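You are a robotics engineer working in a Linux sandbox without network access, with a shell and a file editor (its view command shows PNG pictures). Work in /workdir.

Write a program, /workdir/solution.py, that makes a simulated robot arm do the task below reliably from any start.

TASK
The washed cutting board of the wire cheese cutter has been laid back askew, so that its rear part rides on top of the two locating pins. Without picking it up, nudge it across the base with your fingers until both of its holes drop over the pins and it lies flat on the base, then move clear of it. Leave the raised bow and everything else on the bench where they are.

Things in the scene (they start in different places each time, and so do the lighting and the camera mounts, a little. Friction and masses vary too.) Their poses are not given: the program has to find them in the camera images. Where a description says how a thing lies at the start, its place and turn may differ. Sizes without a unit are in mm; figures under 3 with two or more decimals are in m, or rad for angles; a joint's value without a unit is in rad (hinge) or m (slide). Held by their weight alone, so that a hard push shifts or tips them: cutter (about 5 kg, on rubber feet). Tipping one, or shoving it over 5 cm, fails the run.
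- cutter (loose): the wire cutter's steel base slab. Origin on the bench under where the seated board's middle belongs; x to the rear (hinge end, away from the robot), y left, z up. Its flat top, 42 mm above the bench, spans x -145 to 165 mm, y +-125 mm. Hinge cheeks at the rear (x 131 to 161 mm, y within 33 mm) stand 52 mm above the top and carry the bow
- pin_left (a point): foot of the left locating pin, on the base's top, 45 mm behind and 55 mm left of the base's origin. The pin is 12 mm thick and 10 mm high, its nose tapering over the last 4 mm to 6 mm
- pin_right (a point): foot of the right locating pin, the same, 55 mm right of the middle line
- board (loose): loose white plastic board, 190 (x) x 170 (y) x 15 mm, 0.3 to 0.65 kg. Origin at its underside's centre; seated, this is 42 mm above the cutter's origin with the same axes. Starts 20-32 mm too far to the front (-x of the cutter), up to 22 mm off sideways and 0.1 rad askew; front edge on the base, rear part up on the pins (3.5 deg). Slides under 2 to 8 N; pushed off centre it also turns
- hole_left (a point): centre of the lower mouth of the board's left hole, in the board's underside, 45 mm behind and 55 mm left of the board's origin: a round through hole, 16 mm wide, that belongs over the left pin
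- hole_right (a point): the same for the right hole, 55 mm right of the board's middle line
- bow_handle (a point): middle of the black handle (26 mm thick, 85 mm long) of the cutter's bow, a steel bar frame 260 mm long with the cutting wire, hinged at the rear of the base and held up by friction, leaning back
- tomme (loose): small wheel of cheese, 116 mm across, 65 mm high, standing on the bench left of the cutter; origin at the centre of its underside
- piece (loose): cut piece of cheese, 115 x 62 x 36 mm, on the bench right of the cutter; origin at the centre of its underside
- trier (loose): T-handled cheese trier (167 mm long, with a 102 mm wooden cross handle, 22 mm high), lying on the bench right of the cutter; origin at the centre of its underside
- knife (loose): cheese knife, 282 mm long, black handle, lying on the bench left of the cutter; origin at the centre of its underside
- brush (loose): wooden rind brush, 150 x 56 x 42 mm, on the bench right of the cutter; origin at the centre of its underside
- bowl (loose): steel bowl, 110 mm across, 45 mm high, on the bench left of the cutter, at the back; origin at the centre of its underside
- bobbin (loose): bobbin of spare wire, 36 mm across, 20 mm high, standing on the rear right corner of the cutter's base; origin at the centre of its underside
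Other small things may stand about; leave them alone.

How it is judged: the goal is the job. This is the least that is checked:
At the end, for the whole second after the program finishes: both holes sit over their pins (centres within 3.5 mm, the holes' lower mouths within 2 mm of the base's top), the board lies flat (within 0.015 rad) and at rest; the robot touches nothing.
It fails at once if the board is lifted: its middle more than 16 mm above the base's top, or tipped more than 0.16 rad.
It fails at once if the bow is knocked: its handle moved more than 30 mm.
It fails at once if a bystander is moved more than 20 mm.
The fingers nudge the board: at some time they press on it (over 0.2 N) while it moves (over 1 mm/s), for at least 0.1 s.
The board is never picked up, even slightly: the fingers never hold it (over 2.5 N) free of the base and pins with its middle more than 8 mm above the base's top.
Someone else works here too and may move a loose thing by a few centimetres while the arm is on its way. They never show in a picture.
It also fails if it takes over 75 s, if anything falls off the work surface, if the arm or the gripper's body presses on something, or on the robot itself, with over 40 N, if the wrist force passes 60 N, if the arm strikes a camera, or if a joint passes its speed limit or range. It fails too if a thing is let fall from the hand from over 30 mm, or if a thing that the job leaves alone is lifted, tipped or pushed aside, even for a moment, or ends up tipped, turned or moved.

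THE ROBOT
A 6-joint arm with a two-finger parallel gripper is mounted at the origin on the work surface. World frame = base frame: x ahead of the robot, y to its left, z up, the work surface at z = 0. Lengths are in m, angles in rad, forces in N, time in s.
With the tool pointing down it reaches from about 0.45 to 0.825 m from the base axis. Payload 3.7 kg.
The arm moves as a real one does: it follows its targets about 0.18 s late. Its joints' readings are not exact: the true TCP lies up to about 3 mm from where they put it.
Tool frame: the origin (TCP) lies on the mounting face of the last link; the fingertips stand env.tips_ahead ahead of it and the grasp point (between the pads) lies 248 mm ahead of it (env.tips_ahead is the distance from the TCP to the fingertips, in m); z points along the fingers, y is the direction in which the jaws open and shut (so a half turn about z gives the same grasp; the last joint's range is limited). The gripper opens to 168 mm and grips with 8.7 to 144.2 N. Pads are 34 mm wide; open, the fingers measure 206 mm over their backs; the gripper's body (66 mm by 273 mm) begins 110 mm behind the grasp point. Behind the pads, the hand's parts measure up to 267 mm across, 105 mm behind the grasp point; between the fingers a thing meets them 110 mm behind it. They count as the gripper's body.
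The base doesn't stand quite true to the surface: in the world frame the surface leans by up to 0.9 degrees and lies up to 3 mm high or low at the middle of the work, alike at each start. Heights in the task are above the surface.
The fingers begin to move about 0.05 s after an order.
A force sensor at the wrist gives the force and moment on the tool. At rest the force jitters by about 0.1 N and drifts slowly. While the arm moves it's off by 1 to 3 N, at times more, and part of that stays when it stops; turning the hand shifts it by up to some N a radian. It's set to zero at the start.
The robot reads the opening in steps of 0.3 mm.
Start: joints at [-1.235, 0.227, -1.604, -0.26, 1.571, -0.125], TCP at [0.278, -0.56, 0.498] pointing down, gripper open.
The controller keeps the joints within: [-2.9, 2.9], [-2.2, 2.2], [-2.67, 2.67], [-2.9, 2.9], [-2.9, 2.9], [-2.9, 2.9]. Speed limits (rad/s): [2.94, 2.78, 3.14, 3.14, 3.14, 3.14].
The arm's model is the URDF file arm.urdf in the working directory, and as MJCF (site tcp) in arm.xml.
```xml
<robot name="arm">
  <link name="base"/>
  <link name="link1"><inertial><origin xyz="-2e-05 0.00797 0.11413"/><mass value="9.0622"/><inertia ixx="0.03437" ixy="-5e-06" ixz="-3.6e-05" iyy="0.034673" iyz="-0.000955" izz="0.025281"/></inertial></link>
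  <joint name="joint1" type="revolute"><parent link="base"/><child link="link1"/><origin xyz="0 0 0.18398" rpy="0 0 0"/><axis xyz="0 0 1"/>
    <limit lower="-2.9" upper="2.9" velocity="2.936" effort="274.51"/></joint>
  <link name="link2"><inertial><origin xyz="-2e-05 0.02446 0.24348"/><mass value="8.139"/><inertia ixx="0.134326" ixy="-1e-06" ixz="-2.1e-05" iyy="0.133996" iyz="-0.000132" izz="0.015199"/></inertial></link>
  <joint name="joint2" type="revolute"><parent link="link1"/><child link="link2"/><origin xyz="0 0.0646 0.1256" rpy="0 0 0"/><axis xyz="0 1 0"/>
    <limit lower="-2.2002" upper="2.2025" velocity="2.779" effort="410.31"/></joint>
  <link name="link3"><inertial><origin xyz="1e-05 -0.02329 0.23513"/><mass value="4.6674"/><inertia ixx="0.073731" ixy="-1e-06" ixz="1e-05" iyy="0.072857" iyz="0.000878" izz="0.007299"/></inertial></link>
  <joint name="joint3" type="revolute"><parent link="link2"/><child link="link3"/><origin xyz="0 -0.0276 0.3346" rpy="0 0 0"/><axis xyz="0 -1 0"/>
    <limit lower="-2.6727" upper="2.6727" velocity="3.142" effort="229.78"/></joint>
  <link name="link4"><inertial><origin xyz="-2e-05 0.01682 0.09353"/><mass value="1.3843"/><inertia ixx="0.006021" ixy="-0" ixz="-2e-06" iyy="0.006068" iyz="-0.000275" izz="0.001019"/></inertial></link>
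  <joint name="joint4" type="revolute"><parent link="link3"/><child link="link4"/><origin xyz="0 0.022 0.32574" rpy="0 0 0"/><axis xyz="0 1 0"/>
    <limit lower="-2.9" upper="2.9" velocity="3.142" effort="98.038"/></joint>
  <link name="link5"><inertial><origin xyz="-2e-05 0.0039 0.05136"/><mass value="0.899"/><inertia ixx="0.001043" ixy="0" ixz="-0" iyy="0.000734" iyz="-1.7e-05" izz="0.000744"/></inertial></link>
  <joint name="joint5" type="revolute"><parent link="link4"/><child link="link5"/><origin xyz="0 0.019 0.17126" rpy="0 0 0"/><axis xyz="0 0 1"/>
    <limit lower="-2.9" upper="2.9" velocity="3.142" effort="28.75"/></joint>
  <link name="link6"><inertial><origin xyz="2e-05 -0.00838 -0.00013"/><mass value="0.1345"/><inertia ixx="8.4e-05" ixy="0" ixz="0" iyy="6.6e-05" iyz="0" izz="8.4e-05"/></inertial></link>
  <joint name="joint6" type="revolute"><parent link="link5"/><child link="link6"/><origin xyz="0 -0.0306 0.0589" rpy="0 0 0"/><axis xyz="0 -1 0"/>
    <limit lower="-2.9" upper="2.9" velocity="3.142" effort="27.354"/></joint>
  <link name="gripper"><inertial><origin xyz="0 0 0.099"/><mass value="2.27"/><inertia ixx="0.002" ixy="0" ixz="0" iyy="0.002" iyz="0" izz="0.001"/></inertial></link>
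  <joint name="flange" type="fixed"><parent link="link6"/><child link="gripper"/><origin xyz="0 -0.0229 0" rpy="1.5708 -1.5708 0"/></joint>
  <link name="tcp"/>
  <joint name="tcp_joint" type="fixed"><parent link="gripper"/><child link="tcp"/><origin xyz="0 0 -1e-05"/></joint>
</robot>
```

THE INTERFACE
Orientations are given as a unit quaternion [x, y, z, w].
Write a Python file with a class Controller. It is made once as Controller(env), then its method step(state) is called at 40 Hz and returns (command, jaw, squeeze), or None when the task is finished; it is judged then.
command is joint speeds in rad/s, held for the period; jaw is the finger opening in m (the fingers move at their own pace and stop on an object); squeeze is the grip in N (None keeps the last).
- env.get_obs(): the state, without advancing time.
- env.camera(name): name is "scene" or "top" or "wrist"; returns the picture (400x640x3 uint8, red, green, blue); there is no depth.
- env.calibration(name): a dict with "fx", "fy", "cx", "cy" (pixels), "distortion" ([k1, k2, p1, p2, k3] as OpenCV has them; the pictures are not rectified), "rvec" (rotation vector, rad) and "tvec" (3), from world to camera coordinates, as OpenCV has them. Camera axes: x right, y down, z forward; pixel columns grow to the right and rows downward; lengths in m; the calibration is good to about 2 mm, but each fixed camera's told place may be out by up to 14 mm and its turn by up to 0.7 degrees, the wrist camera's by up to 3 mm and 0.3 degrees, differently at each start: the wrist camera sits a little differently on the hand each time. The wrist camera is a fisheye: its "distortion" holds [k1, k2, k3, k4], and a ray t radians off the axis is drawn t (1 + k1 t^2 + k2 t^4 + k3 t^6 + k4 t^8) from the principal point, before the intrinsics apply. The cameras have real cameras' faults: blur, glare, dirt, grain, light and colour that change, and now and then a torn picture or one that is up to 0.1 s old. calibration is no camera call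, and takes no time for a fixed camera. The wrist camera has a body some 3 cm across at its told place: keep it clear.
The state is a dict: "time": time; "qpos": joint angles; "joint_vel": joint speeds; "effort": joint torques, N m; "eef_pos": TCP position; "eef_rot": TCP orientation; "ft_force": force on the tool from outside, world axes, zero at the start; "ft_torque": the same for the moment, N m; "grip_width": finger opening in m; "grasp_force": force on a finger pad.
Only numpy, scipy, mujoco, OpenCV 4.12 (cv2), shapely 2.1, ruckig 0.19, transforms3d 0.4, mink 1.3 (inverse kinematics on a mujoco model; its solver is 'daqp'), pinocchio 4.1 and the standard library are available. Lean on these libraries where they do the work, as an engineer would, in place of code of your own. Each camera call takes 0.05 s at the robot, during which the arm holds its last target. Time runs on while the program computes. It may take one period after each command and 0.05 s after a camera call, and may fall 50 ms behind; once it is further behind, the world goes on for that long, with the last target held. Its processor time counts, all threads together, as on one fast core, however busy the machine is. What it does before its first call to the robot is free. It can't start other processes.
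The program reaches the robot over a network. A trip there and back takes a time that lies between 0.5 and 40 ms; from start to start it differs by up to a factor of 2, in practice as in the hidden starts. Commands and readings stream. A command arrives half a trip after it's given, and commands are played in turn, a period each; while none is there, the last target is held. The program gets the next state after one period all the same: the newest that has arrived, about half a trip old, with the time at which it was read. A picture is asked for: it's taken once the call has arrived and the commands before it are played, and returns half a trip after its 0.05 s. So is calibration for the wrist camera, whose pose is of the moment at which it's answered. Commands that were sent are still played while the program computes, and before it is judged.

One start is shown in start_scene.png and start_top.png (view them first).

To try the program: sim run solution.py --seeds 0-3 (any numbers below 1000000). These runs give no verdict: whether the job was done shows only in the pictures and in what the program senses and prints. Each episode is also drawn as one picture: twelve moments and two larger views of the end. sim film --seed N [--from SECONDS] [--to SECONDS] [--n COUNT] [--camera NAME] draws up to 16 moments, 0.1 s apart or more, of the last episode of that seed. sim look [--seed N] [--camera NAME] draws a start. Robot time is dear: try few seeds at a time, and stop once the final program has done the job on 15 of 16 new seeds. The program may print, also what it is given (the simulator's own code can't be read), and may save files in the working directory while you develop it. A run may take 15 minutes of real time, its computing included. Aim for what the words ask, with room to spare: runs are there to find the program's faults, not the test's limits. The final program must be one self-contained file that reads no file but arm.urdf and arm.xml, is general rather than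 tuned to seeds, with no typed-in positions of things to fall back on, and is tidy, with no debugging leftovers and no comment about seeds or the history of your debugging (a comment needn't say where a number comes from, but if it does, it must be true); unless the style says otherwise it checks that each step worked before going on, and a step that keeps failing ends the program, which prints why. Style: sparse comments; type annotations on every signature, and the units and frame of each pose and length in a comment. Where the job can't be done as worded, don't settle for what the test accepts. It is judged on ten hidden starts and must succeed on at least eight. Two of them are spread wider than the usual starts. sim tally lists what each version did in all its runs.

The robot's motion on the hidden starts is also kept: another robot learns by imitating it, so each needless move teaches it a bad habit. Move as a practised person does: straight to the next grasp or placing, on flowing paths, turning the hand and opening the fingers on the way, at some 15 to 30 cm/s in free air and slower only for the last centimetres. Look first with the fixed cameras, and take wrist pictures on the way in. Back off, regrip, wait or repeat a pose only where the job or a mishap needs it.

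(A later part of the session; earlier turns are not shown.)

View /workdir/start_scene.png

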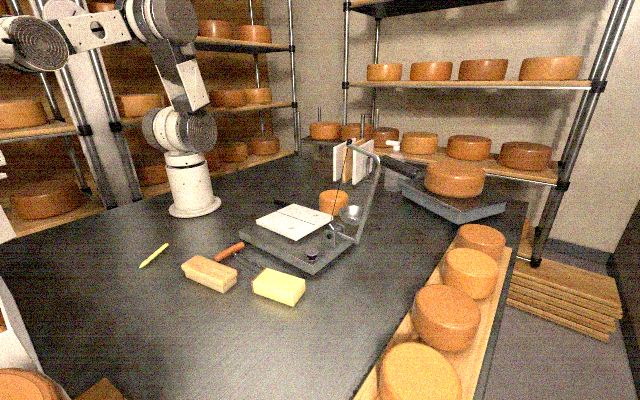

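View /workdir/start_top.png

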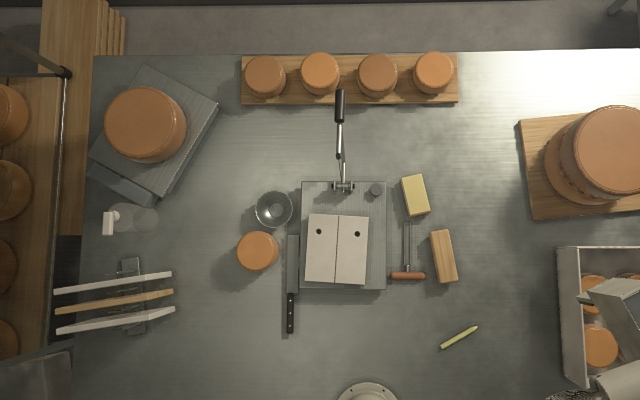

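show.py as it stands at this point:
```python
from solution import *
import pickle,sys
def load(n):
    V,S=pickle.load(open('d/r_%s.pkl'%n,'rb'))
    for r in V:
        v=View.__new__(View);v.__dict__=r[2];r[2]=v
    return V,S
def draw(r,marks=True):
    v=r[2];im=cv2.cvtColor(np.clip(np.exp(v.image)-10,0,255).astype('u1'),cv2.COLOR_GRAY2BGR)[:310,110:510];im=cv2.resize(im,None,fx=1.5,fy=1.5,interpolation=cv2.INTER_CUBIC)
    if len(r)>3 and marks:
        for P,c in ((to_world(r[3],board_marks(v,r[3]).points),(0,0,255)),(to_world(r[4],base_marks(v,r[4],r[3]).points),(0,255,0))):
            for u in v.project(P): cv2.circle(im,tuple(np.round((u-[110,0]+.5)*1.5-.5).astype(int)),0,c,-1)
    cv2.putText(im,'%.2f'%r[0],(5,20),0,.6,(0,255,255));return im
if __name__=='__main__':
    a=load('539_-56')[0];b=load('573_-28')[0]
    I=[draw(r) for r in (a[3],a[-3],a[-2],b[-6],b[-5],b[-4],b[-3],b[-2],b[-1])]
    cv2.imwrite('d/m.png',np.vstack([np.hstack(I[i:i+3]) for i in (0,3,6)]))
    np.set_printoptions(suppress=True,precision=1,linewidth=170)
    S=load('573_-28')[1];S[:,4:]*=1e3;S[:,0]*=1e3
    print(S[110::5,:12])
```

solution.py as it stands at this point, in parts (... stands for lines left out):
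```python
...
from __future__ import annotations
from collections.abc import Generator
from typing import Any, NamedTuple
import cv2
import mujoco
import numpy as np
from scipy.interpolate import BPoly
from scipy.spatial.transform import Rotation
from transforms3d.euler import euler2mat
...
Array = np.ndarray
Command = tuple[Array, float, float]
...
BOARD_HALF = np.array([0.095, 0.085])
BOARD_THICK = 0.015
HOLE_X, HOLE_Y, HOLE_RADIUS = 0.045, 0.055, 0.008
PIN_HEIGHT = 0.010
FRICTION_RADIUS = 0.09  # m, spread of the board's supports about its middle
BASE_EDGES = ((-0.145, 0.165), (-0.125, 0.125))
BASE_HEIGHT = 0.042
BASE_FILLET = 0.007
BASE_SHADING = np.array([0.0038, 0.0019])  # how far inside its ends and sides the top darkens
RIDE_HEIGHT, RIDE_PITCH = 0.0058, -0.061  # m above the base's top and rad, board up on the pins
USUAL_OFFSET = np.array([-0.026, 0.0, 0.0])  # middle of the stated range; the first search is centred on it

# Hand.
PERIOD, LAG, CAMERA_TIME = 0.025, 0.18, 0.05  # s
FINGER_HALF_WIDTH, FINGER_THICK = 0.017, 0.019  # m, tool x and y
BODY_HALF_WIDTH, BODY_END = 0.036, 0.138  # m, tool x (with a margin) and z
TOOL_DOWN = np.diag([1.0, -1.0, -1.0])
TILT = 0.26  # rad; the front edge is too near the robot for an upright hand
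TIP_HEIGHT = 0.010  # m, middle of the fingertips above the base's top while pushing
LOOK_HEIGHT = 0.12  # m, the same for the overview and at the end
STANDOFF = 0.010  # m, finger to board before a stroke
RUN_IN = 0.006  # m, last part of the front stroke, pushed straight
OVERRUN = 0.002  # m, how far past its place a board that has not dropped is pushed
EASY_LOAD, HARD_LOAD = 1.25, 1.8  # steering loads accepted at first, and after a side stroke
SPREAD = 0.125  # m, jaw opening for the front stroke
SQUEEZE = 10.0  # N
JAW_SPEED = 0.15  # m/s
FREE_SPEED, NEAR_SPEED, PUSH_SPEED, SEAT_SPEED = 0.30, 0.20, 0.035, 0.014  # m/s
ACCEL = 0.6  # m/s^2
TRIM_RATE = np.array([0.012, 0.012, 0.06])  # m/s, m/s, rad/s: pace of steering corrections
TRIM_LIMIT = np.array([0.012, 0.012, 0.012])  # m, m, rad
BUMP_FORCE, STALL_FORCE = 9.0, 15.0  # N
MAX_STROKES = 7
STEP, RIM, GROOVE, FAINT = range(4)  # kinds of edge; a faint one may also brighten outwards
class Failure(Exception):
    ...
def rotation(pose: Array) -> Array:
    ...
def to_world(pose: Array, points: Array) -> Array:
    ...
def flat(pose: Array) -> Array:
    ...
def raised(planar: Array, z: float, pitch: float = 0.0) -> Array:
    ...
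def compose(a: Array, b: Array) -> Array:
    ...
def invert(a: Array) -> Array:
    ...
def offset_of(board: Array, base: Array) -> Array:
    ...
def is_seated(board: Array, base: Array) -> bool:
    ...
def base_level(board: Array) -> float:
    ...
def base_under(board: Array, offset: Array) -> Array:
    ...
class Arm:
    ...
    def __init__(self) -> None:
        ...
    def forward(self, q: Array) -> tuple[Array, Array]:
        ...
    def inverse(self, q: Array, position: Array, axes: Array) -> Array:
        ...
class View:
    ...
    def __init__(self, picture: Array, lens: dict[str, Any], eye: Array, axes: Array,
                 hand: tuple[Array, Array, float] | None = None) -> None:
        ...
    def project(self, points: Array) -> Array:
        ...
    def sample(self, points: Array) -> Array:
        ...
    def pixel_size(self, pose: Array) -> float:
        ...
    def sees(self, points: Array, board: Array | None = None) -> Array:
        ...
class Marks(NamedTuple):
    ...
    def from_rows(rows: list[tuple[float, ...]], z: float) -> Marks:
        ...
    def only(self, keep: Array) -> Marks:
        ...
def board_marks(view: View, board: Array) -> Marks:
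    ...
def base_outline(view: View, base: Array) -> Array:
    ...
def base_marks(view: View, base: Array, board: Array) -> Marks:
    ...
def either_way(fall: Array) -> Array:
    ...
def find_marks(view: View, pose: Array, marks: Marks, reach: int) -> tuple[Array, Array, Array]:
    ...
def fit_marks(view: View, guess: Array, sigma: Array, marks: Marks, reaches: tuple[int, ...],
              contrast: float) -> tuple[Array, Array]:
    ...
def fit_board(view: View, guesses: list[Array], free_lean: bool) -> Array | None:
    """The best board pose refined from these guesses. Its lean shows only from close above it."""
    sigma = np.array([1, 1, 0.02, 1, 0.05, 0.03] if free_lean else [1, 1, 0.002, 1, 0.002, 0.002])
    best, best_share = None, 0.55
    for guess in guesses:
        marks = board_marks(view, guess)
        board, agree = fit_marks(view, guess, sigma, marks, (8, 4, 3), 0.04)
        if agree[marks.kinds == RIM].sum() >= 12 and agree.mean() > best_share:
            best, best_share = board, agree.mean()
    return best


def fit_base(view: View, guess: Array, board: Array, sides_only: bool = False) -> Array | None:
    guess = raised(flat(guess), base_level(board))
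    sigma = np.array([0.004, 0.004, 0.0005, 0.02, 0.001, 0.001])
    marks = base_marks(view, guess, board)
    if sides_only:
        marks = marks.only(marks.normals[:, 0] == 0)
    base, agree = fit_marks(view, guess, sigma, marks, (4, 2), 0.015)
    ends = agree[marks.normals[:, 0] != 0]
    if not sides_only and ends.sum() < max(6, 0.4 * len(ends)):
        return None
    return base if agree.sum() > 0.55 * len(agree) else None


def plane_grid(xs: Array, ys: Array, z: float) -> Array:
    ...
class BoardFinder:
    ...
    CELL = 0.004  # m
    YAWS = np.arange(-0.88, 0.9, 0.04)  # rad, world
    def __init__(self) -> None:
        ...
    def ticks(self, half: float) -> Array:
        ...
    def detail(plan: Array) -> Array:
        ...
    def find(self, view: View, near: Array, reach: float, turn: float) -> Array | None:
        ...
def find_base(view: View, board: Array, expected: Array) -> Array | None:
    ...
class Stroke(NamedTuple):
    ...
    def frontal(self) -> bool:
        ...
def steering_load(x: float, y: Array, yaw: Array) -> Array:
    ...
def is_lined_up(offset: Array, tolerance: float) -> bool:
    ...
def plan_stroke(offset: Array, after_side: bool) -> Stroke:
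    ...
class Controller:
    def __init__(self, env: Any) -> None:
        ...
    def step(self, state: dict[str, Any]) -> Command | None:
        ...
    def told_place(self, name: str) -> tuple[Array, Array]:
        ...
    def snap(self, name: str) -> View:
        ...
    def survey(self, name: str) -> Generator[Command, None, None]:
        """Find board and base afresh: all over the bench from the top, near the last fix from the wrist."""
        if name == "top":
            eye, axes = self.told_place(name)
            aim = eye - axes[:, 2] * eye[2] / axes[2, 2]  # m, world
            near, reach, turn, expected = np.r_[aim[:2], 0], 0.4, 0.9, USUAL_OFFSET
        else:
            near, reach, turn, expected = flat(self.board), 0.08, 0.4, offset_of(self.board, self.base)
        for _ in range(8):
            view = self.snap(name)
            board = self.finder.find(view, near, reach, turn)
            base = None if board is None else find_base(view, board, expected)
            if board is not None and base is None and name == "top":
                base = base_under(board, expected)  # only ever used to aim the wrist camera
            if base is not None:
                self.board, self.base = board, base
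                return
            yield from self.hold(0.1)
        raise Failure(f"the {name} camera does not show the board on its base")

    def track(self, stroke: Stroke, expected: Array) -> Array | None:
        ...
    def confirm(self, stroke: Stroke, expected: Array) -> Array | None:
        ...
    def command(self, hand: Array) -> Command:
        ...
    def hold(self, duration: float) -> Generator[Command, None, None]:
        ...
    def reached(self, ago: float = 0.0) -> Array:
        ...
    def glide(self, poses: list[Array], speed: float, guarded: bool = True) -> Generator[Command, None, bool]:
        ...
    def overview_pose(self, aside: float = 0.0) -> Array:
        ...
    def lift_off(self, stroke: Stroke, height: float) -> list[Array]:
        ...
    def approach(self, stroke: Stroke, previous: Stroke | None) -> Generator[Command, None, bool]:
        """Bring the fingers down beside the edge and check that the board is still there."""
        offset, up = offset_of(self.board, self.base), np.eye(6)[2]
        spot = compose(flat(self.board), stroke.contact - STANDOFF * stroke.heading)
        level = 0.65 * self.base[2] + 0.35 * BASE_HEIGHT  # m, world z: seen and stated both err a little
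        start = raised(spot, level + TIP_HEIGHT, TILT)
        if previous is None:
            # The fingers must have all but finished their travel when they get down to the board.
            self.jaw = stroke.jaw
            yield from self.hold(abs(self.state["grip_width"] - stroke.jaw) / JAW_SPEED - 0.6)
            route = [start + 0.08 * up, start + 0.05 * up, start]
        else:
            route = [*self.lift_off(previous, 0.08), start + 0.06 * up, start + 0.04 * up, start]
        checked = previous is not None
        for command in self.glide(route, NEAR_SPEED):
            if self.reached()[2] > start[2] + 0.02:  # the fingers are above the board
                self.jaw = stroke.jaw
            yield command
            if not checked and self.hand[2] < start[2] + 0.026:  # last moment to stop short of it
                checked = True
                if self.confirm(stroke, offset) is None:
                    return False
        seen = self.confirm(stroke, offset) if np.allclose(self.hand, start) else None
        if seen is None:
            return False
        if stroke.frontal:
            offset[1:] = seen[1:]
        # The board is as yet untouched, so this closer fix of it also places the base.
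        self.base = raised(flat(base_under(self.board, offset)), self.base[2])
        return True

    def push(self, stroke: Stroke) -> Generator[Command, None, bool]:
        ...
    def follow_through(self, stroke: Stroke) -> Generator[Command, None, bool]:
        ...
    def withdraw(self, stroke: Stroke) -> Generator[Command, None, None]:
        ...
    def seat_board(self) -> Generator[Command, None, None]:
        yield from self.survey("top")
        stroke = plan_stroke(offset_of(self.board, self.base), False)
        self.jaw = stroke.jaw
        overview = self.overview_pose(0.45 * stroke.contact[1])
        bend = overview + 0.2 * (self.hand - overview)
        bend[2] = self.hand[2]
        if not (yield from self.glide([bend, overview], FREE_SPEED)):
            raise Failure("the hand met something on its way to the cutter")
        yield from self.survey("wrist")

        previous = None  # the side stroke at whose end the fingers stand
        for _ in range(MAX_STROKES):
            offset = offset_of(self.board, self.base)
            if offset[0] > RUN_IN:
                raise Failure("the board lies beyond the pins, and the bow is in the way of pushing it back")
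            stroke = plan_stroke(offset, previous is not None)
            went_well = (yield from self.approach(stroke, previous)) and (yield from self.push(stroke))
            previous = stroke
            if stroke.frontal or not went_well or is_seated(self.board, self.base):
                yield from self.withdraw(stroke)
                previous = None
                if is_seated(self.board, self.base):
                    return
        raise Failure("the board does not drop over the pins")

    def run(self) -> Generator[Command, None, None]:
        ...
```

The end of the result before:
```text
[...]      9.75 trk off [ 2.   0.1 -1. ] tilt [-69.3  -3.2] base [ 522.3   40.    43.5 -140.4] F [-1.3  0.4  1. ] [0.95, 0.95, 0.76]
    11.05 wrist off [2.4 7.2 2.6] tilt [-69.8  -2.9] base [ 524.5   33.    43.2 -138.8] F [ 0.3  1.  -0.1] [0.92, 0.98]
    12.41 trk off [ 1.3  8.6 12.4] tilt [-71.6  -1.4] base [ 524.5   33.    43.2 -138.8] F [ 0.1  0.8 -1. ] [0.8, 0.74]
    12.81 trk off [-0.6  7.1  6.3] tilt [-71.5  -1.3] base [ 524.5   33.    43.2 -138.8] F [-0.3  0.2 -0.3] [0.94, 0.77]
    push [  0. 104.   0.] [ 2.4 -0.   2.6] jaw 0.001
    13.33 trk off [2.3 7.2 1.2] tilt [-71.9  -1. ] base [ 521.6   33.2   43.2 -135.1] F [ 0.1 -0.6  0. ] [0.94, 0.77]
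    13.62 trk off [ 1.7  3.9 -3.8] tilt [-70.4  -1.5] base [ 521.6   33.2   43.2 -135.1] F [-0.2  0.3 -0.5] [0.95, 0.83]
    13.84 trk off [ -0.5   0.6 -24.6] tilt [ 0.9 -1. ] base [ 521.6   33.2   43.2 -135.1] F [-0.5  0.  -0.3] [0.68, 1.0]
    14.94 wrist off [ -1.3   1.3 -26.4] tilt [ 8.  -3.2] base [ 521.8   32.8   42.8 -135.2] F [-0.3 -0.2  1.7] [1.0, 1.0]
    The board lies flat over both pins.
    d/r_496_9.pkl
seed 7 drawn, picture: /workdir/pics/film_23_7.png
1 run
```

```bash
cd /workdir; python - <<'E'
s=open('solution.py').read()
def R(a,b):
    global s
    assert s.count(a)==1,a
    s=s.replace(a,b)
R('''    ends = agree[marks.normals[:, 0] != 0]
    if not sides_only and ends.sum() < max(6, 0.4 * len(ends)):
        return None
    return base if agree.sum() > 0.55 * len(agree) else None
''','''    if agree.sum() <= 0.55 * len(agree):
        return None
    # The bench's grain runs along the base's ends, so these have to stand out from it.
    clear_ends = agree & (marks.normals[:, 0] != 0) & (find_marks(view, base, marks, 2)[2] > 0.04)
    return base if sides_only or clear_ends.sum() >= 6 else None
''')
R('''        for _ in range(8):
            view''','''        for attempt in range(8):
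            view''')
R('''            yield from self.hold(0.1)
        raise''','''            if name == "wrist" and attempt % 2:  # step back from under glare or dirt
                yield from self.glide([self.hand + 0.02 * UP], NEAR_SPEED)
            yield from self.hold(0.1)
        raise''')
R("offset, up = offset_of(self.board, self.base), np.eye(6)[2]","offset = offset_of(self.board, self.base)")
s=s.replace(" * up"," * UP")
R("TILT = 0.26","UP = np.eye(6)[2]  # change of pose, 1 m along world z\nTILT = 0.26")
R("step back from under glare or dirt","a new viewpoint moves glare and lens dirt")
open('solution.py','w').write(s)
E
cat > t5.py <<'E'
from show import *
import glob
np.set_printoptions(suppress=True,precision=1,linewidth=170)
good=[];bad=[];rng=np.random.default_rng(0)
for f in sorted(glob.glob('d/r_*')):
    V=load(f[4:-4])[0];o=[];e=USUAL_OFFSET
    for r in V[:2]:
        B=find_base(r[2],r[3],e);e=offset_of(r[3],B);m=base_marks(r[2],B,r[3]);k=m.normals[:,0]!=0
        o+=[e*1e3,fit_base(r[2],B,r[3]) is not None,(find_marks(r[2],B,m,2)[2][k]>.04).sum()]
    print(f,*o)
    for r in V[1:]:
        if len(r)<4: continue
        b=fit_board(r[2],[r[3]],True)
        if b is None: continue
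        for j in range(4):
            a=rng.uniform(0,7);g=b+(j>0)*rng.uniform(.012,.04)*np.r_[np.cos(a),np.sin(a),0,0,0,0];m=board_marks(r[2],g)
            p,ag=fit_marks(r[2],g,np.array([1,1,.02,1,.05,.03]),m,(8,4,3),.04)
            if j==0: good.append((ag.mean()*100,ag[m.kinds==RIM].sum()))
            elif np.linalg.norm((p-b)[:2])>.004: bad.append((ag.mean()*100,ag[m.kinds==RIM].sum()))
print(np.percentile(good,[0,5,50],axis=0),np.percentile(bad,[50,95,100],axis=0),sum(a>55 and b>=12 for a,b in bad),len(bad))
E
python t5.py; sed -n '/^class Controller/,$p' solution.py; awk 'length>115' solution.py
```

```text
d/r_451_161.pkl [-24.2  13.7   8.5] True 21 [-26.6  15.2   5.1] True 12
d/r_454_204.pkl [-26.2  -0.6 -78.6] True 23 [-27.1  -2.2 -78.9] True 13
d/r_480_8.pkl [-26.2   0.7  49.9] True 23 [-26.6   0.   47.8] True 16
d/r_496_9.pkl [-20.1 -20.8  62.1] True 23 [-21.2 -21.7  59.6] True 14
d/r_518_25.pkl [-26.9  -4.1 -91.5] True 18 [-27.9  -4.1 -94.4] True 9
d/r_519_81.pkl [-26.6  25.   -0.1] True 23 [-27.1  25.4  -1.6] True 8
d/r_532_-44.pkl [-20.8 -13.1 -46.2] True 23 [-22.9 -13.1 -46.7] True 15
d/r_538_-76.pkl [-22.1   7.6  42.1] True 23 [-23.7   7.5  34.9] True 17
d/r_539_-56.pkl [-18.9  15.4 -87.2] True 23 [-21.5  16.1 -89.6] True 13
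d/r_573_-28.pkl [-28.7   9.  -12.6] True 23 [-30.1   9.9 -13.9] True 9
[[63.2 20. ]
 [86.  24.6]
 [95.  29. ]] [[29.7  2. ]
 [59.3 10. ]
 [78.6 22. ]] 4 444
class Controller:
    def __init__(self, env: Any) -> None:
        self.arm, self.finder = Arm(), BoardFinder()
        self.env, self.state = env, env.get_obs()
        self.q = np.array(self.state["qpos"])
        self.jaw = float(self.state["grip_width"])
        self.lenses = {name: env.calibration(name) for name in ("top", "wrist")}
        tcp, tool = self.arm.forward(self.q)
        eye, axes = self.told_place("wrist")
        self.mount = (eye - tcp) @ tool, tool.T @ axes  # wrist camera's place (m) and axes, tool frame
        # Poses: the hand as commanded, the board and the base as last seen.
        self.hand = np.r_[tcp + env.tips_ahead * tool[:, 2], np.arctan2(tool[1, 0], tool[0, 0]), 0, 0]
        self.board, self.base = np.zeros(6), np.zeros(6)
        self.trail = [np.r_[self.state["time"], self.hand]]
        self.script = self.run()

    def step(self, state: dict[str, Any]) -> Command | None:
        self.state = state
        return next(self.script, None)

    # Seeing

    def told_place(self, name: str) -> tuple[Array, Array]:
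        axes = Rotation.from_rotvec(np.array(self.lenses[name]["rvec"])).as_matrix().T
        return -axes @ self.lenses[name]["tvec"], axes

    def snap(self, name: str) -> View:
        before = self.state
        picture = self.env.camera(name)
        self.state = after = self.env.get_obs()
        if name == "top":
            return View(picture, self.lenses[name], *self.told_place(name))
        back = CAMERA_TIME / max(after["time"] - before["time"], CAMERA_TIME)
        tcp, tool = self.arm.forward(after["qpos"] + back * (before["qpos"] - after["qpos"]))
        return View(picture, self.lenses[name], tcp + tool @ self.mount[0], tool @ self.mount[1],
                    (tcp, tool, after["grip_width"]))

    def survey(self, name: str) -> Generator[Command, None, None]:
        """Find board and base afresh: all over the bench from the top, near the last fix from the wrist."""
        if name == "top":
            eye, axes = self.told_place(name)
            aim = eye - axes[:, 2] * eye[2] / axes[2, 2]  # m, world
            near, reach, turn, expected = np.r_[aim[:2], 0], 0.4, 0.9, USUAL_OFFSET
        else:
            near, reach, turn, expected = flat(self.board), 0.08, 0.4, offset_of(self.board, self.base)
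        for attempt in range(8):
            view = self.snap(name)
            board = self.finder.find(view, near, reach, turn)
            base = None if board is None else find_base(view, board, expected)
            if board is not None and base is None and name == "top":
                base = base_under(board, expected)  # only ever used to aim the wrist camera
            if base is not None:
                self.board, self.base = board, base
                return
            if name == "wrist" and attempt % 2:  # a new viewpoint moves glare and lens dirt
                yield from self.glide([self.hand + 0.02 * UP], NEAR_SPEED)
            yield from self.hold(0.1)
        raise Failure(f"the {name} camera does not show the board on its base")

    def track(self, stroke: Stroke, expected: Array) -> Array | None:
        """Offset seen in a wrist picture, near the `expected` one; None if the picture is no good."""
        view, spot = self.snap("wrist"), compose(flat(self.base), expected)
        pitches = [-PIN_HEIGHT / (BOARD_HALF[0] + HOLE_X - expected[0])]
        if expected[0] > -HOLE_RADIUS:
            pitches.append(0.0)
        board = fit_board(view, [raised(spot, self.base[2] - BOARD_HALF[0] * p, p) for p in pitches],
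                          stroke.frontal)
        if board is None:
            return None
        self.board = board
        # From the front, the base's near edge lies in the hand's shadow and its far edge out of sight.
        base = fit_base(view, self.base, board, sides_only=True) if stroke.frontal else None
        return offset_of(board, self.base if base is None else base)

    def confirm(self, stroke: Stroke, expected: Array) -> Array | None:
        """The offset now, provided it is about as `expected`."""
        for _ in range(3):
            seen = self.track(stroke, expected)
            if seen is not None and np.all(np.abs(seen - expected) < [0.008, 0.008, 0.06]):
                return seen
        return None

    # Moving

    def command(self, hand: Array) -> Command:
        tool = rotation(hand) @ TOOL_DOWN
        q = self.arm.inverse(self.q, hand[:3] - self.env.tips_ahead * tool[:, 2], tool)
        speeds = np.clip((q - self.q) / PERIOD, -2.0, 2.0)
        self.q, self.hand = self.q + speeds * PERIOD, hand
        self.trail = self.trail[-30:] + [np.r_[self.state["time"] + PERIOD, hand]]
        return speeds, self.jaw, SQUEEZE

    def hold(self, duration: float) -> Generator[Command, None, None]:
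        for _ in range(round(duration / PERIOD)):
            yield self.command(self.hand)

    def reached(self, ago: float = 0.0) -> Array:
        """The commanded hand pose that the lagging arm had got to `ago` seconds back."""
        times, *columns = np.array(self.trail).T
        return np.array([np.interp(self.state["time"] - ago - LAG, times, column) for column in columns])

    def glide(self, poses: list[Array], speed: float, guarded: bool = True) -> Generator[Command, None, bool]:
        """Follow the Bezier curve with these control poses; False if the hand bumps into something."""
        curve = BPoly(np.array([self.hand, *poses])[:, None], [0, 1])(np.linspace(0, 1, 200))
        steps = np.diff(curve, axis=0) * [1, 1, 1, 0.2, 0.2, 0.2]  # a turn counts as 0.2 m/rad
        run = np.r_[0, np.cumsum(np.linalg.norm(steps, axis=1))]
        unloaded, done, pace = self.state["ft_force"], 0.0, 0.0
        while done < run[-1]:
            if guarded and np.linalg.norm(self.state["ft_force"] - unloaded) > BUMP_FORCE:
                yield self.command(self.reached(LAG))
                return False
            pace = min(speed, pace + ACCEL * PERIOD, np.sqrt(ACCEL * (run[-1] - done)))
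            done += max(pace * PERIOD, 1e-4)
            yield self.command(np.array([np.interp(done, run, column) for column in curve.T]))
        return True

    def overview_pose(self, aside: float = 0.0) -> Array:
        """Hand pose, `aside` (m, cutter y) of the middle line, with the whole base in sight."""
        spot = np.array([-0.04, aside, 0.0])  # cutter frame; keeps the camera short of the bow
        return raised(compose(flat(self.base), spot), self.base[2] + LOOK_HEIGHT, TILT / 2)

    def lift_off(self, stroke: Stroke, height: float) -> list[Array]:
        """Control poses that leave the pushed edge backwards and then upwards by `height` (m)."""
        back = compose(flat(self.hand), -STANDOFF * stroke.heading)
        return [raised(back, self.hand[2] + rise, TILT) for rise in (0.25 * height, height)]

    def approach(self, stroke: Stroke, previous: Stroke | None) -> Generator[Command, None, bool]:
        """Bring the fingers down beside the edge and check that the board is still there."""
        offset = offset_of(self.board, self.base)
        spot = compose(flat(self.board), stroke.contact - STANDOFF * stroke.heading)
        level = 0.65 * self.base[2] + 0.35 * BASE_HEIGHT  # m, world z: seen and stated both err a little
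        start = raised(spot, level + TIP_HEIGHT, TILT)
        if previous is None:
            # The fingers must have all but finished their travel when they get down to the board.
            self.jaw = stroke.jaw
            yield from self.hold(abs(self.state["grip_width"] - stroke.jaw) / JAW_SPEED - 0.6)
            route = [start + 0.08 * UP, start + 0.05 * UP, start]
        else:
            route = [*self.lift_off(previous, 0.08), start + 0.06 * UP, start + 0.04 * UP, start]
        checked = previous is not None
        for command in self.glide(route, NEAR_SPEED):
            if self.reached()[2] > start[2] + 0.02:  # the fingers are above the board
                self.jaw = stroke.jaw
            yield command
            if not checked and self.hand[2] < start[2] + 0.026:  # last moment to stop short of it
                checked = True
                if self.confirm(stroke, offset) is None:
                    return False
        seen = self.confirm(stroke, offset) if np.allclose(self.hand, start) else None
        if seen is None:
            return False
        if stroke.frontal:
            offset[1:] = seen[1:]
        # The board is as yet untouched, so this closer fix of it also places the base.
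        self.base = raised(flat(base_under(self.board, offset)), self.base[2])
        return True

    def push(self, stroke: Stroke) -> Generator[Command, None, bool]:
        """Carry out a stroke, steering by wrist pictures; False if it stalls or loses the board."""
        start, frame, unloaded = offset_of(self.board, self.base), flat(self.base), self.state["ft_force"]
        # m along the heading: the board's travel, its unsteered end, and the hand's way left
        length = max((stroke.goal - start) @ stroke.heading, 0.001)
        straight = min(RUN_IN, length / 2) if stroke.frontal else 0.0
        left, next_look, misses = length + STANDOFF, length - 0.003, 0
        # Flat corrections to the contact, board frame.
        wanted_trim = np.zeros(3)
        trim = compose(invert(flat(self.board)), flat(self.hand)) - stroke.contact + STANDOFF * stroke.heading
        while left > 0 or np.abs(wanted_trim - trim).max() > 1e-4:
            if np.linalg.norm(self.state["ft_force"] - unloaded) > STALL_FORCE:
                yield self.command(self.reached(4 * PERIOD))
                return False
            left = max(0.0, left - PERIOD * np.interp(left, [0.004, 0.012], [SEAT_SPEED, PUSH_SPEED]))
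            share = np.clip((left - straight) / (length - straight), 0, 1)
            offset = stroke.goal + share * (start - stroke.goal)
            offset -= (min(left, length) - share * length) * stroke.heading
            trim += np.clip(wanted_trim - trim, -TRIM_RATE * PERIOD, TRIM_RATE * PERIOD)
            contact = stroke.contact + trim - max(left - length, 0) * stroke.heading
            yield self.command(raised(compose(compose(frame, offset), contact), self.hand[2], TILT))
            if not 0 < left <= next_look:
                continue
            next_look = left - np.clip(left / 2, 0.003, 0.005)
            hand = compose(invert(frame), flat(self.reached()))  # flat, cutter frame
            expected = compose(hand, invert(stroke.contact + trim))
            seen = self.track(stroke, expected if (expected - start) @ stroke.heading > 0 else start)
            misses = misses + 1 if seen is None else 0
            if misses == 3:
                return False
            if seen is None:
                continue
            if is_seated(self.board, self.base):
                return True
            error = compose(invert(seen), hand) - stroke.contact - wanted_trim
            if (seen - start) @ stroke.heading < 0.002 and error @ stroke.heading < 0:
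                continue  # the gap has yet to close
            wanted_trim = np.clip(wanted_trim + 0.6 * error, -TRIM_LIMIT, TRIM_LIMIT)
        return (yield from self.follow_through(stroke))

    def follow_through(self, stroke: Stroke) -> Generator[Command, None, bool]:
        """Check where the stroke left the board, and push on a little if it fell short."""
        for _ in range(4):
            yield from self.hold(LAG / 2)
            offset = self.confirm(stroke, stroke.goal)
            if offset is None:
                return False
            short = (stroke.goal - offset) @ stroke.heading  # m
            if stroke.frontal:
                short, done = OVERRUN - offset[0], not is_lined_up(offset, 0.003)
            else:
                done = steering_load(*offset) < EASY_LOAD
            if done or short < 0.001 or is_seated(self.board, self.base):
                return True
            onward = compose(flat(self.hand), min(short, 0.003) * stroke.heading)
            if not (yield from self.glide([raised(onward, self.hand[2], TILT)], SEAT_SPEED)):
                return False
        return False

    def withdraw(self, stroke: Stroke) -> Generator[Command, None, None]:
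        """Rise clear of the board and look at it again."""
        route = self.lift_off(stroke, LOOK_HEIGHT)
        if not is_seated(self.board, self.base):
            route.append(self.overview_pose())
        yield from self.glide(route, NEAR_SPEED, guarded=False)
        yield from self.survey("wrist")

    # The job

    def seat_board(self) -> Generator[Command, None, None]:
        yield from self.survey("top")
        stroke = plan_stroke(offset_of(self.board, self.base), False)
        self.jaw = stroke.jaw
        overview = self.overview_pose(0.45 * stroke.contact[1])
        bend = overview + 0.2 * (self.hand - overview)
        bend[2] = self.hand[2]
        if not (yield from self.glide([bend, overview], FREE_SPEED)):
            raise Failure("the hand met something on its way to the cutter")
        yield from self.survey("wrist")

        previous = None  # the side stroke at whose end the fingers stand
        for _ in range(MAX_STROKES):
            offset = offset_of(self.board, self.base)
            if offset[0] > RUN_IN:
                raise Failure("the board lies beyond the pins, and the bow is in the way of pushing it back")
            stroke = plan_stroke(offset, previous is not None)
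            went_well = (yield from self.approach(stroke, previous)) and (yield from self.push(stroke))
            previous = stroke
            if stroke.frontal or not went_well or is_seated(self.board, self.base):
                yield from self.withdraw(stroke)
                previous = None
                if is_seated(self.board, self.base):
                    return
        raise Failure("the board does not drop over the pins")

    def run(self) -> Generator[Command, None, None]:
        try:
            yield from self.seat_board()
            print("The board lies flat over both pins.")
        except Failure as failure:
            print(f"Giving up: {failure}.")
            clear = self.hand.copy()
            clear[2] = max(clear[2], BASE_HEIGHT + LOOK_HEIGHT)
            yield from self.glide([clear], NEAR_SPEED, guarded=False)
```

```bash
cd /workdir; sed -i 's/RIM\].sum() >= 12/RIM].sum() >= 14/' solution.py; cat > ends.py <<'E'
import re,sys,cv2,numpy as np
I=[]
for f in re.findall(r'/workdir/pics/\S+png',open('d/o').read()):
    im=cv2.resize(cv2.imread(f)[735:965,150:450],None,fx=1.6,fy=1.6,interpolation=cv2.INTER_CUBIC);cv2.putText(im,f.split('_')[-1][:-4],(5,20),0,.7,(0,255,255),2);I.append(im)
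cv2.imwrite('d/m.png',np.vstack([np.hstack(I[i:i+4]) for i in range(0,len(I),4)]))
E
sim run solution.py --seeds 100-107 | tee d/o | grep -v drawn; python ends.py
```

View /workdir/d/m.png

```text
seed 100: ran (12.02 s, 0.24 s of it while the program computed)
  peaks (forces smoothed over 0.04 s; joint_speed as a share of its limit): {'wrist_N': 3.75, 'joint_speed': 0.22}
  printed:
    The board lies flat over both pins.
seed 101: ran (11.97 s, 0.25 s of it while the program computed)
  peaks (forces smoothed over 0.04 s; joint_speed as a share of its limit): {'wrist_N': 3.64, 'joint_speed': 0.19}
  printed:
    The board lies flat over both pins.
seed 102: ran (12.05 s, 0.23 s of it while the program computed)
  peaks (forces smoothed over 0.04 s; joint_speed as a share of its limit): {'wrist_N': 2.22, 'joint_speed': 0.22}
  printed:
    The board lies flat over both pins.
seed 103: ran (11.43 s, 0.25 s of it while the program computed)
  peaks (forces smoothed over 0.04 s; joint_speed as a share of its limit): {'wrist_N': 3.36, 'joint_speed': 0.21}
  printed:
    The board lies flat over both pins.
seed 104: ran (8.26 s, 0.23 s of it while the program computed)
  peaks (forces smoothed over 0.04 s; joint_speed as a share of its limit): {'wrist_N': 3.2, 'joint_speed': 0.21}
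  printed:
    The board lies flat over both pins.
seed 105: ran (12.26 s, 0.23 s of it while the program computed)
  peaks (forces smoothed over 0.04 s; joint_speed as a share of its limit): {'wrist_N': 3.25, 'joint_speed': 0.22}
  printed:
    The board lies flat over both pins.
seed 106: ran (11.07 s, 0.25 s of it while the program computed)
  peaks (forces smoothed over 0.04 s; joint_speed as a share of its limit): {'wrist_N': 4.85, 'joint_speed': 0.23}
  printed:
    The board lies flat over both pins.
seed 107: ran (8.87 s, 0.23 s of it while the program computed)
  peaks (forces smoothed over 0.04 s; joint_speed as a share of its limit): {'wrist_N': 2.4, 'joint_speed': 0.23}
  printed:
    The board lies flat over both pins.
8 run
```

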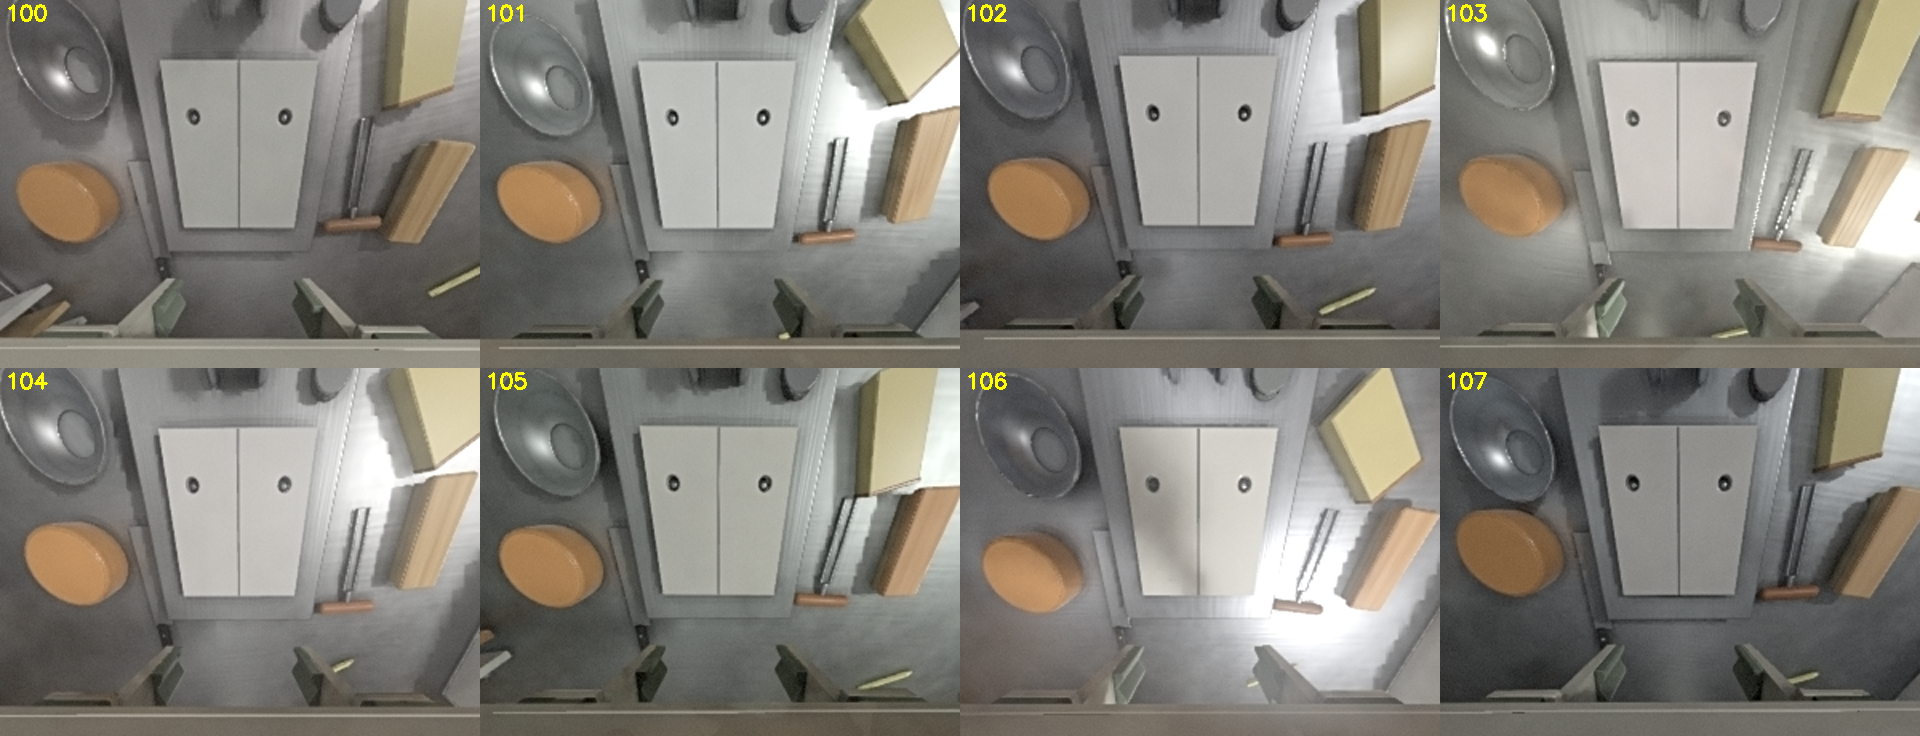

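```bash
cd /workdir; sim run solution.py --seeds 108-115 | tee d/o | grep -v drawn; python ends.py; sim tally; sim film --seed 105 --from 3 --to 11 --n 16 --camera wrist > d/o2; cp $(grep -o '/workdir/pics/[^ ]*png' d/o2) d/f.png
```

View /workdir/d/m.png

View /workdir/d/f.png

```text
seed 108: ran (8.72 s, 0.24 s of it while the program computed)
  peaks (forces smoothed over 0.04 s; joint_speed as a share of its limit): {'wrist_N': 4.1, 'joint_speed': 0.23}
  printed:
    The board lies flat over both pins.
seed 109: ran (8.71 s, 0.23 s of it while the program computed)
  peaks (forces smoothed over 0.04 s; joint_speed as a share of its limit): {'wrist_N': 2.37, 'joint_speed': 0.21}
  printed:
    The board lies flat over both pins.
seed 110: ran (11.97 s, 0.23 s of it while the program computed)
  peaks (forces smoothed over 0.04 s; joint_speed as a share of its limit): {'wrist_N': 5.14, 'joint_speed': 0.22}
  printed:
    The board lies flat over both pins.
seed 111: ran (11.8 s, 0.24 s of it while the program computed)
  peaks (forces smoothed over 0.04 s; joint_speed as a share of its limit): {'wrist_N': 3.09, 'joint_speed': 0.21}
  printed:
    The board lies flat over both pins.
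seed 112: ran (11.97 s, 0.23 s of it while the program computed)
  peaks (forces smoothed over 0.04 s; joint_speed as a share of its limit): {'wrist_N': 3.44, 'joint_speed': 0.23}
  printed:
    The board lies flat over both pins.
seed 113: ran (8.23 s, 0.23 s of it while the program computed)
  peaks (forces smoothed over 0.04 s; joint_speed as a share of its limit): {'wrist_N': 1.98, 'joint_speed': 0.2}
  printed:
    The board lies flat over both pins.
seed 114: ran (11.26 s, 0.24 s of it while the program computed)
  peaks (forces smoothed over 0.04 s; joint_speed as a share of its limit): {'wrist_N': 4.43, 'joint_speed': 0.22}
  printed:
    The board lies flat over both pins.
seed 115: ran (8.91 s, 0.25 s of it while the program computed)
  peaks (forces smoothed over 0.04 s; joint_speed as a share of its limit): {'wrist_N': 2.99, 'joint_speed': 0.2}
  printed:
    The board lies flat over both pins.
8 run
version 1, probe0.py: 1 runs, on seeds 0; peak wrist force 0 N, highest fall 0 mm, largest shift of a thing to be left alone 0 mm
version 2, probe1.py: 4 runs, on seeds 8-11; peak wrist force 2 N, highest fall 0 mm, largest shift of a thing to be left alone 0 mm
version 3, dev.py: 3 runs, on seeds 8-10; peak wrist force 4 N, highest fall 1 mm, largest shift of a thing to be left alone 0 mm
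version 4, dev.py: 5 runs, on seeds 1-5; peak wrist force 0 N, highest fall 0 mm, largest shift of a thing to be left alone 0 mm
version 5, dev.py: 5 runs, on seeds 1-5; peak wrist force 6 N, highest fall 1 mm, largest shift of a thing to be left alone 0 mm
version 6, devA.py: 1 runs, on seeds 3; peak wrist force 1 N, highest fall 0 mm, largest shift of a thing to be left alone 0 mm
version 7, devB.py: 1 runs, on seeds 6; peak wrist force 5 N, highest fall 1 mm, largest shift of a thing to be left alone 0 mm
version 8, devA.py: 1 runs, on seeds 3; peak wrist force 69 N, highest fall 0 mm, largest shift of a thing to be left alone 0 mm
version 9, devA.py: 1 runs, on seeds 3; peak wrist force 4 N, highest fall 1 mm, largest shift of a thing to be left alone 0 mm
version 10, devB.py: 1 runs, on seeds 7; peak wrist force 3 N, highest fall 1 mm, largest shift of a thing to be left alone 0 mm
version 11, solution.py as it stands: 16 runs, on seeds 100-115; peak wrist force 5 N, highest fall 1 mm, largest shift of a thing to be left alone 0 mm
```

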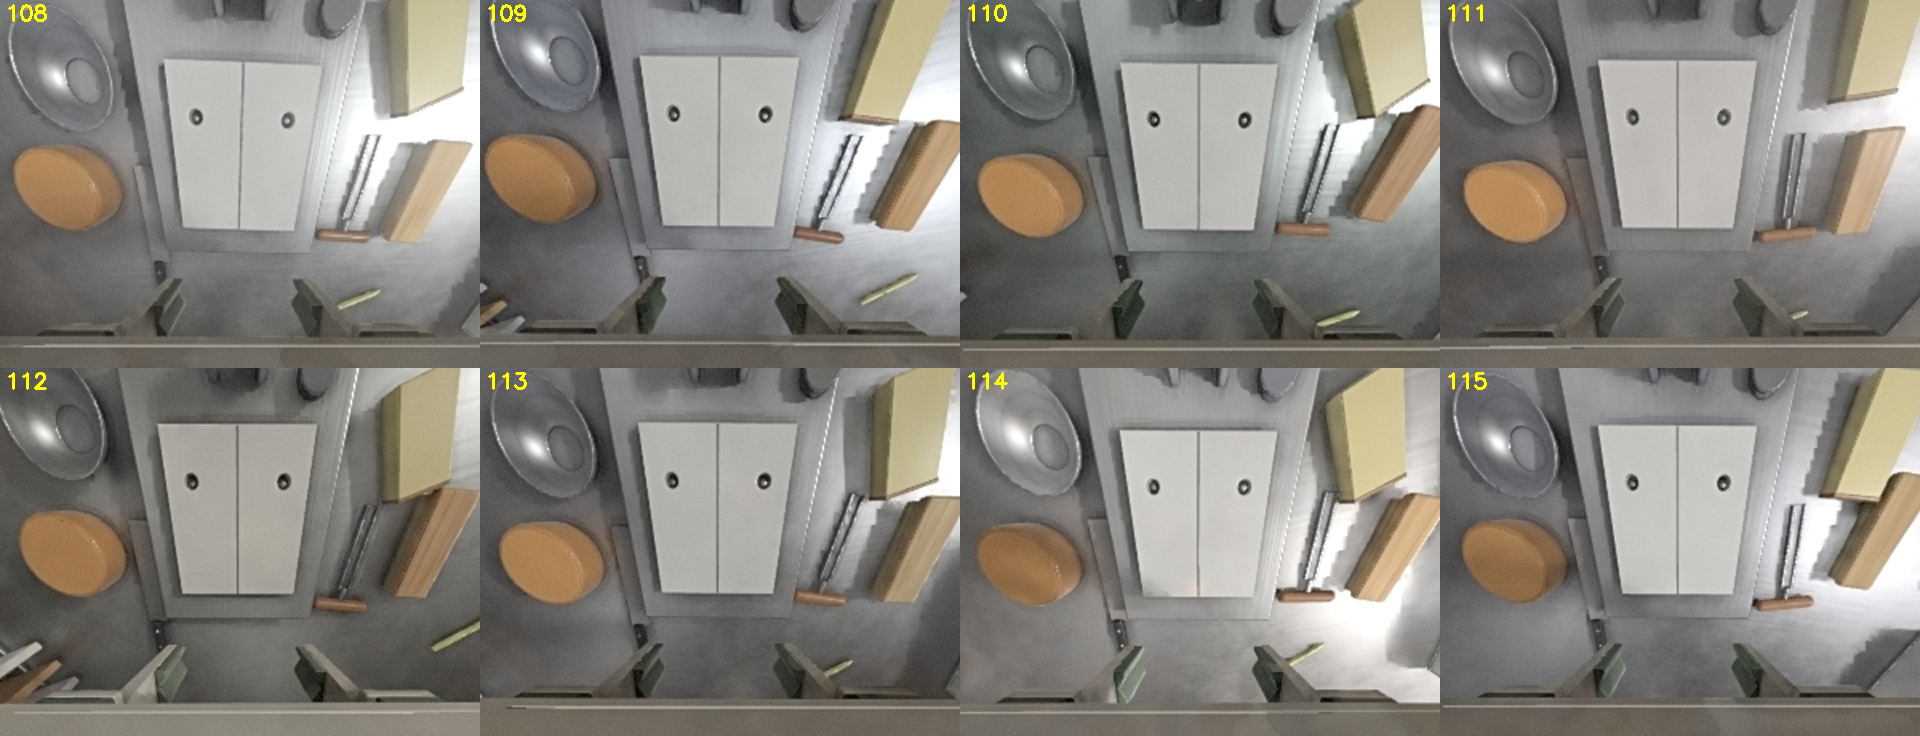

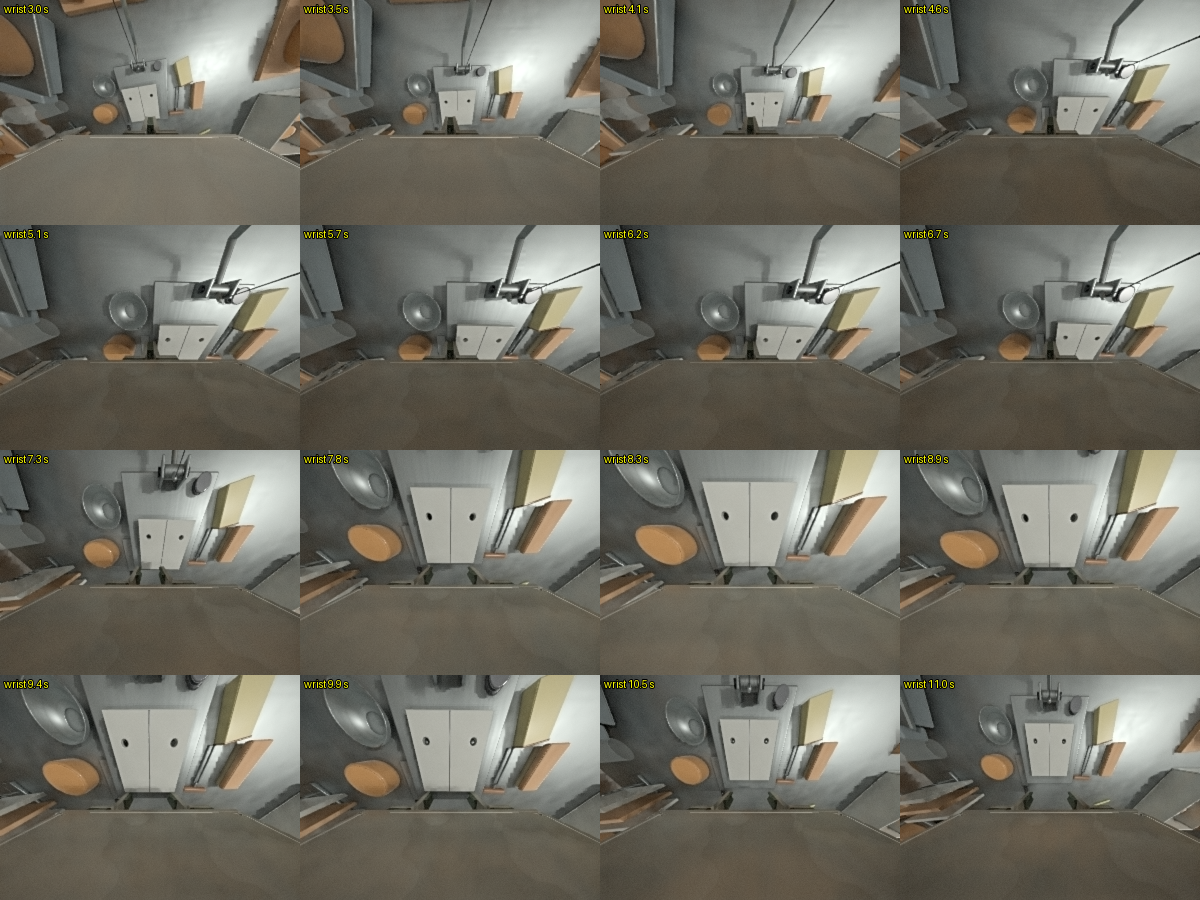

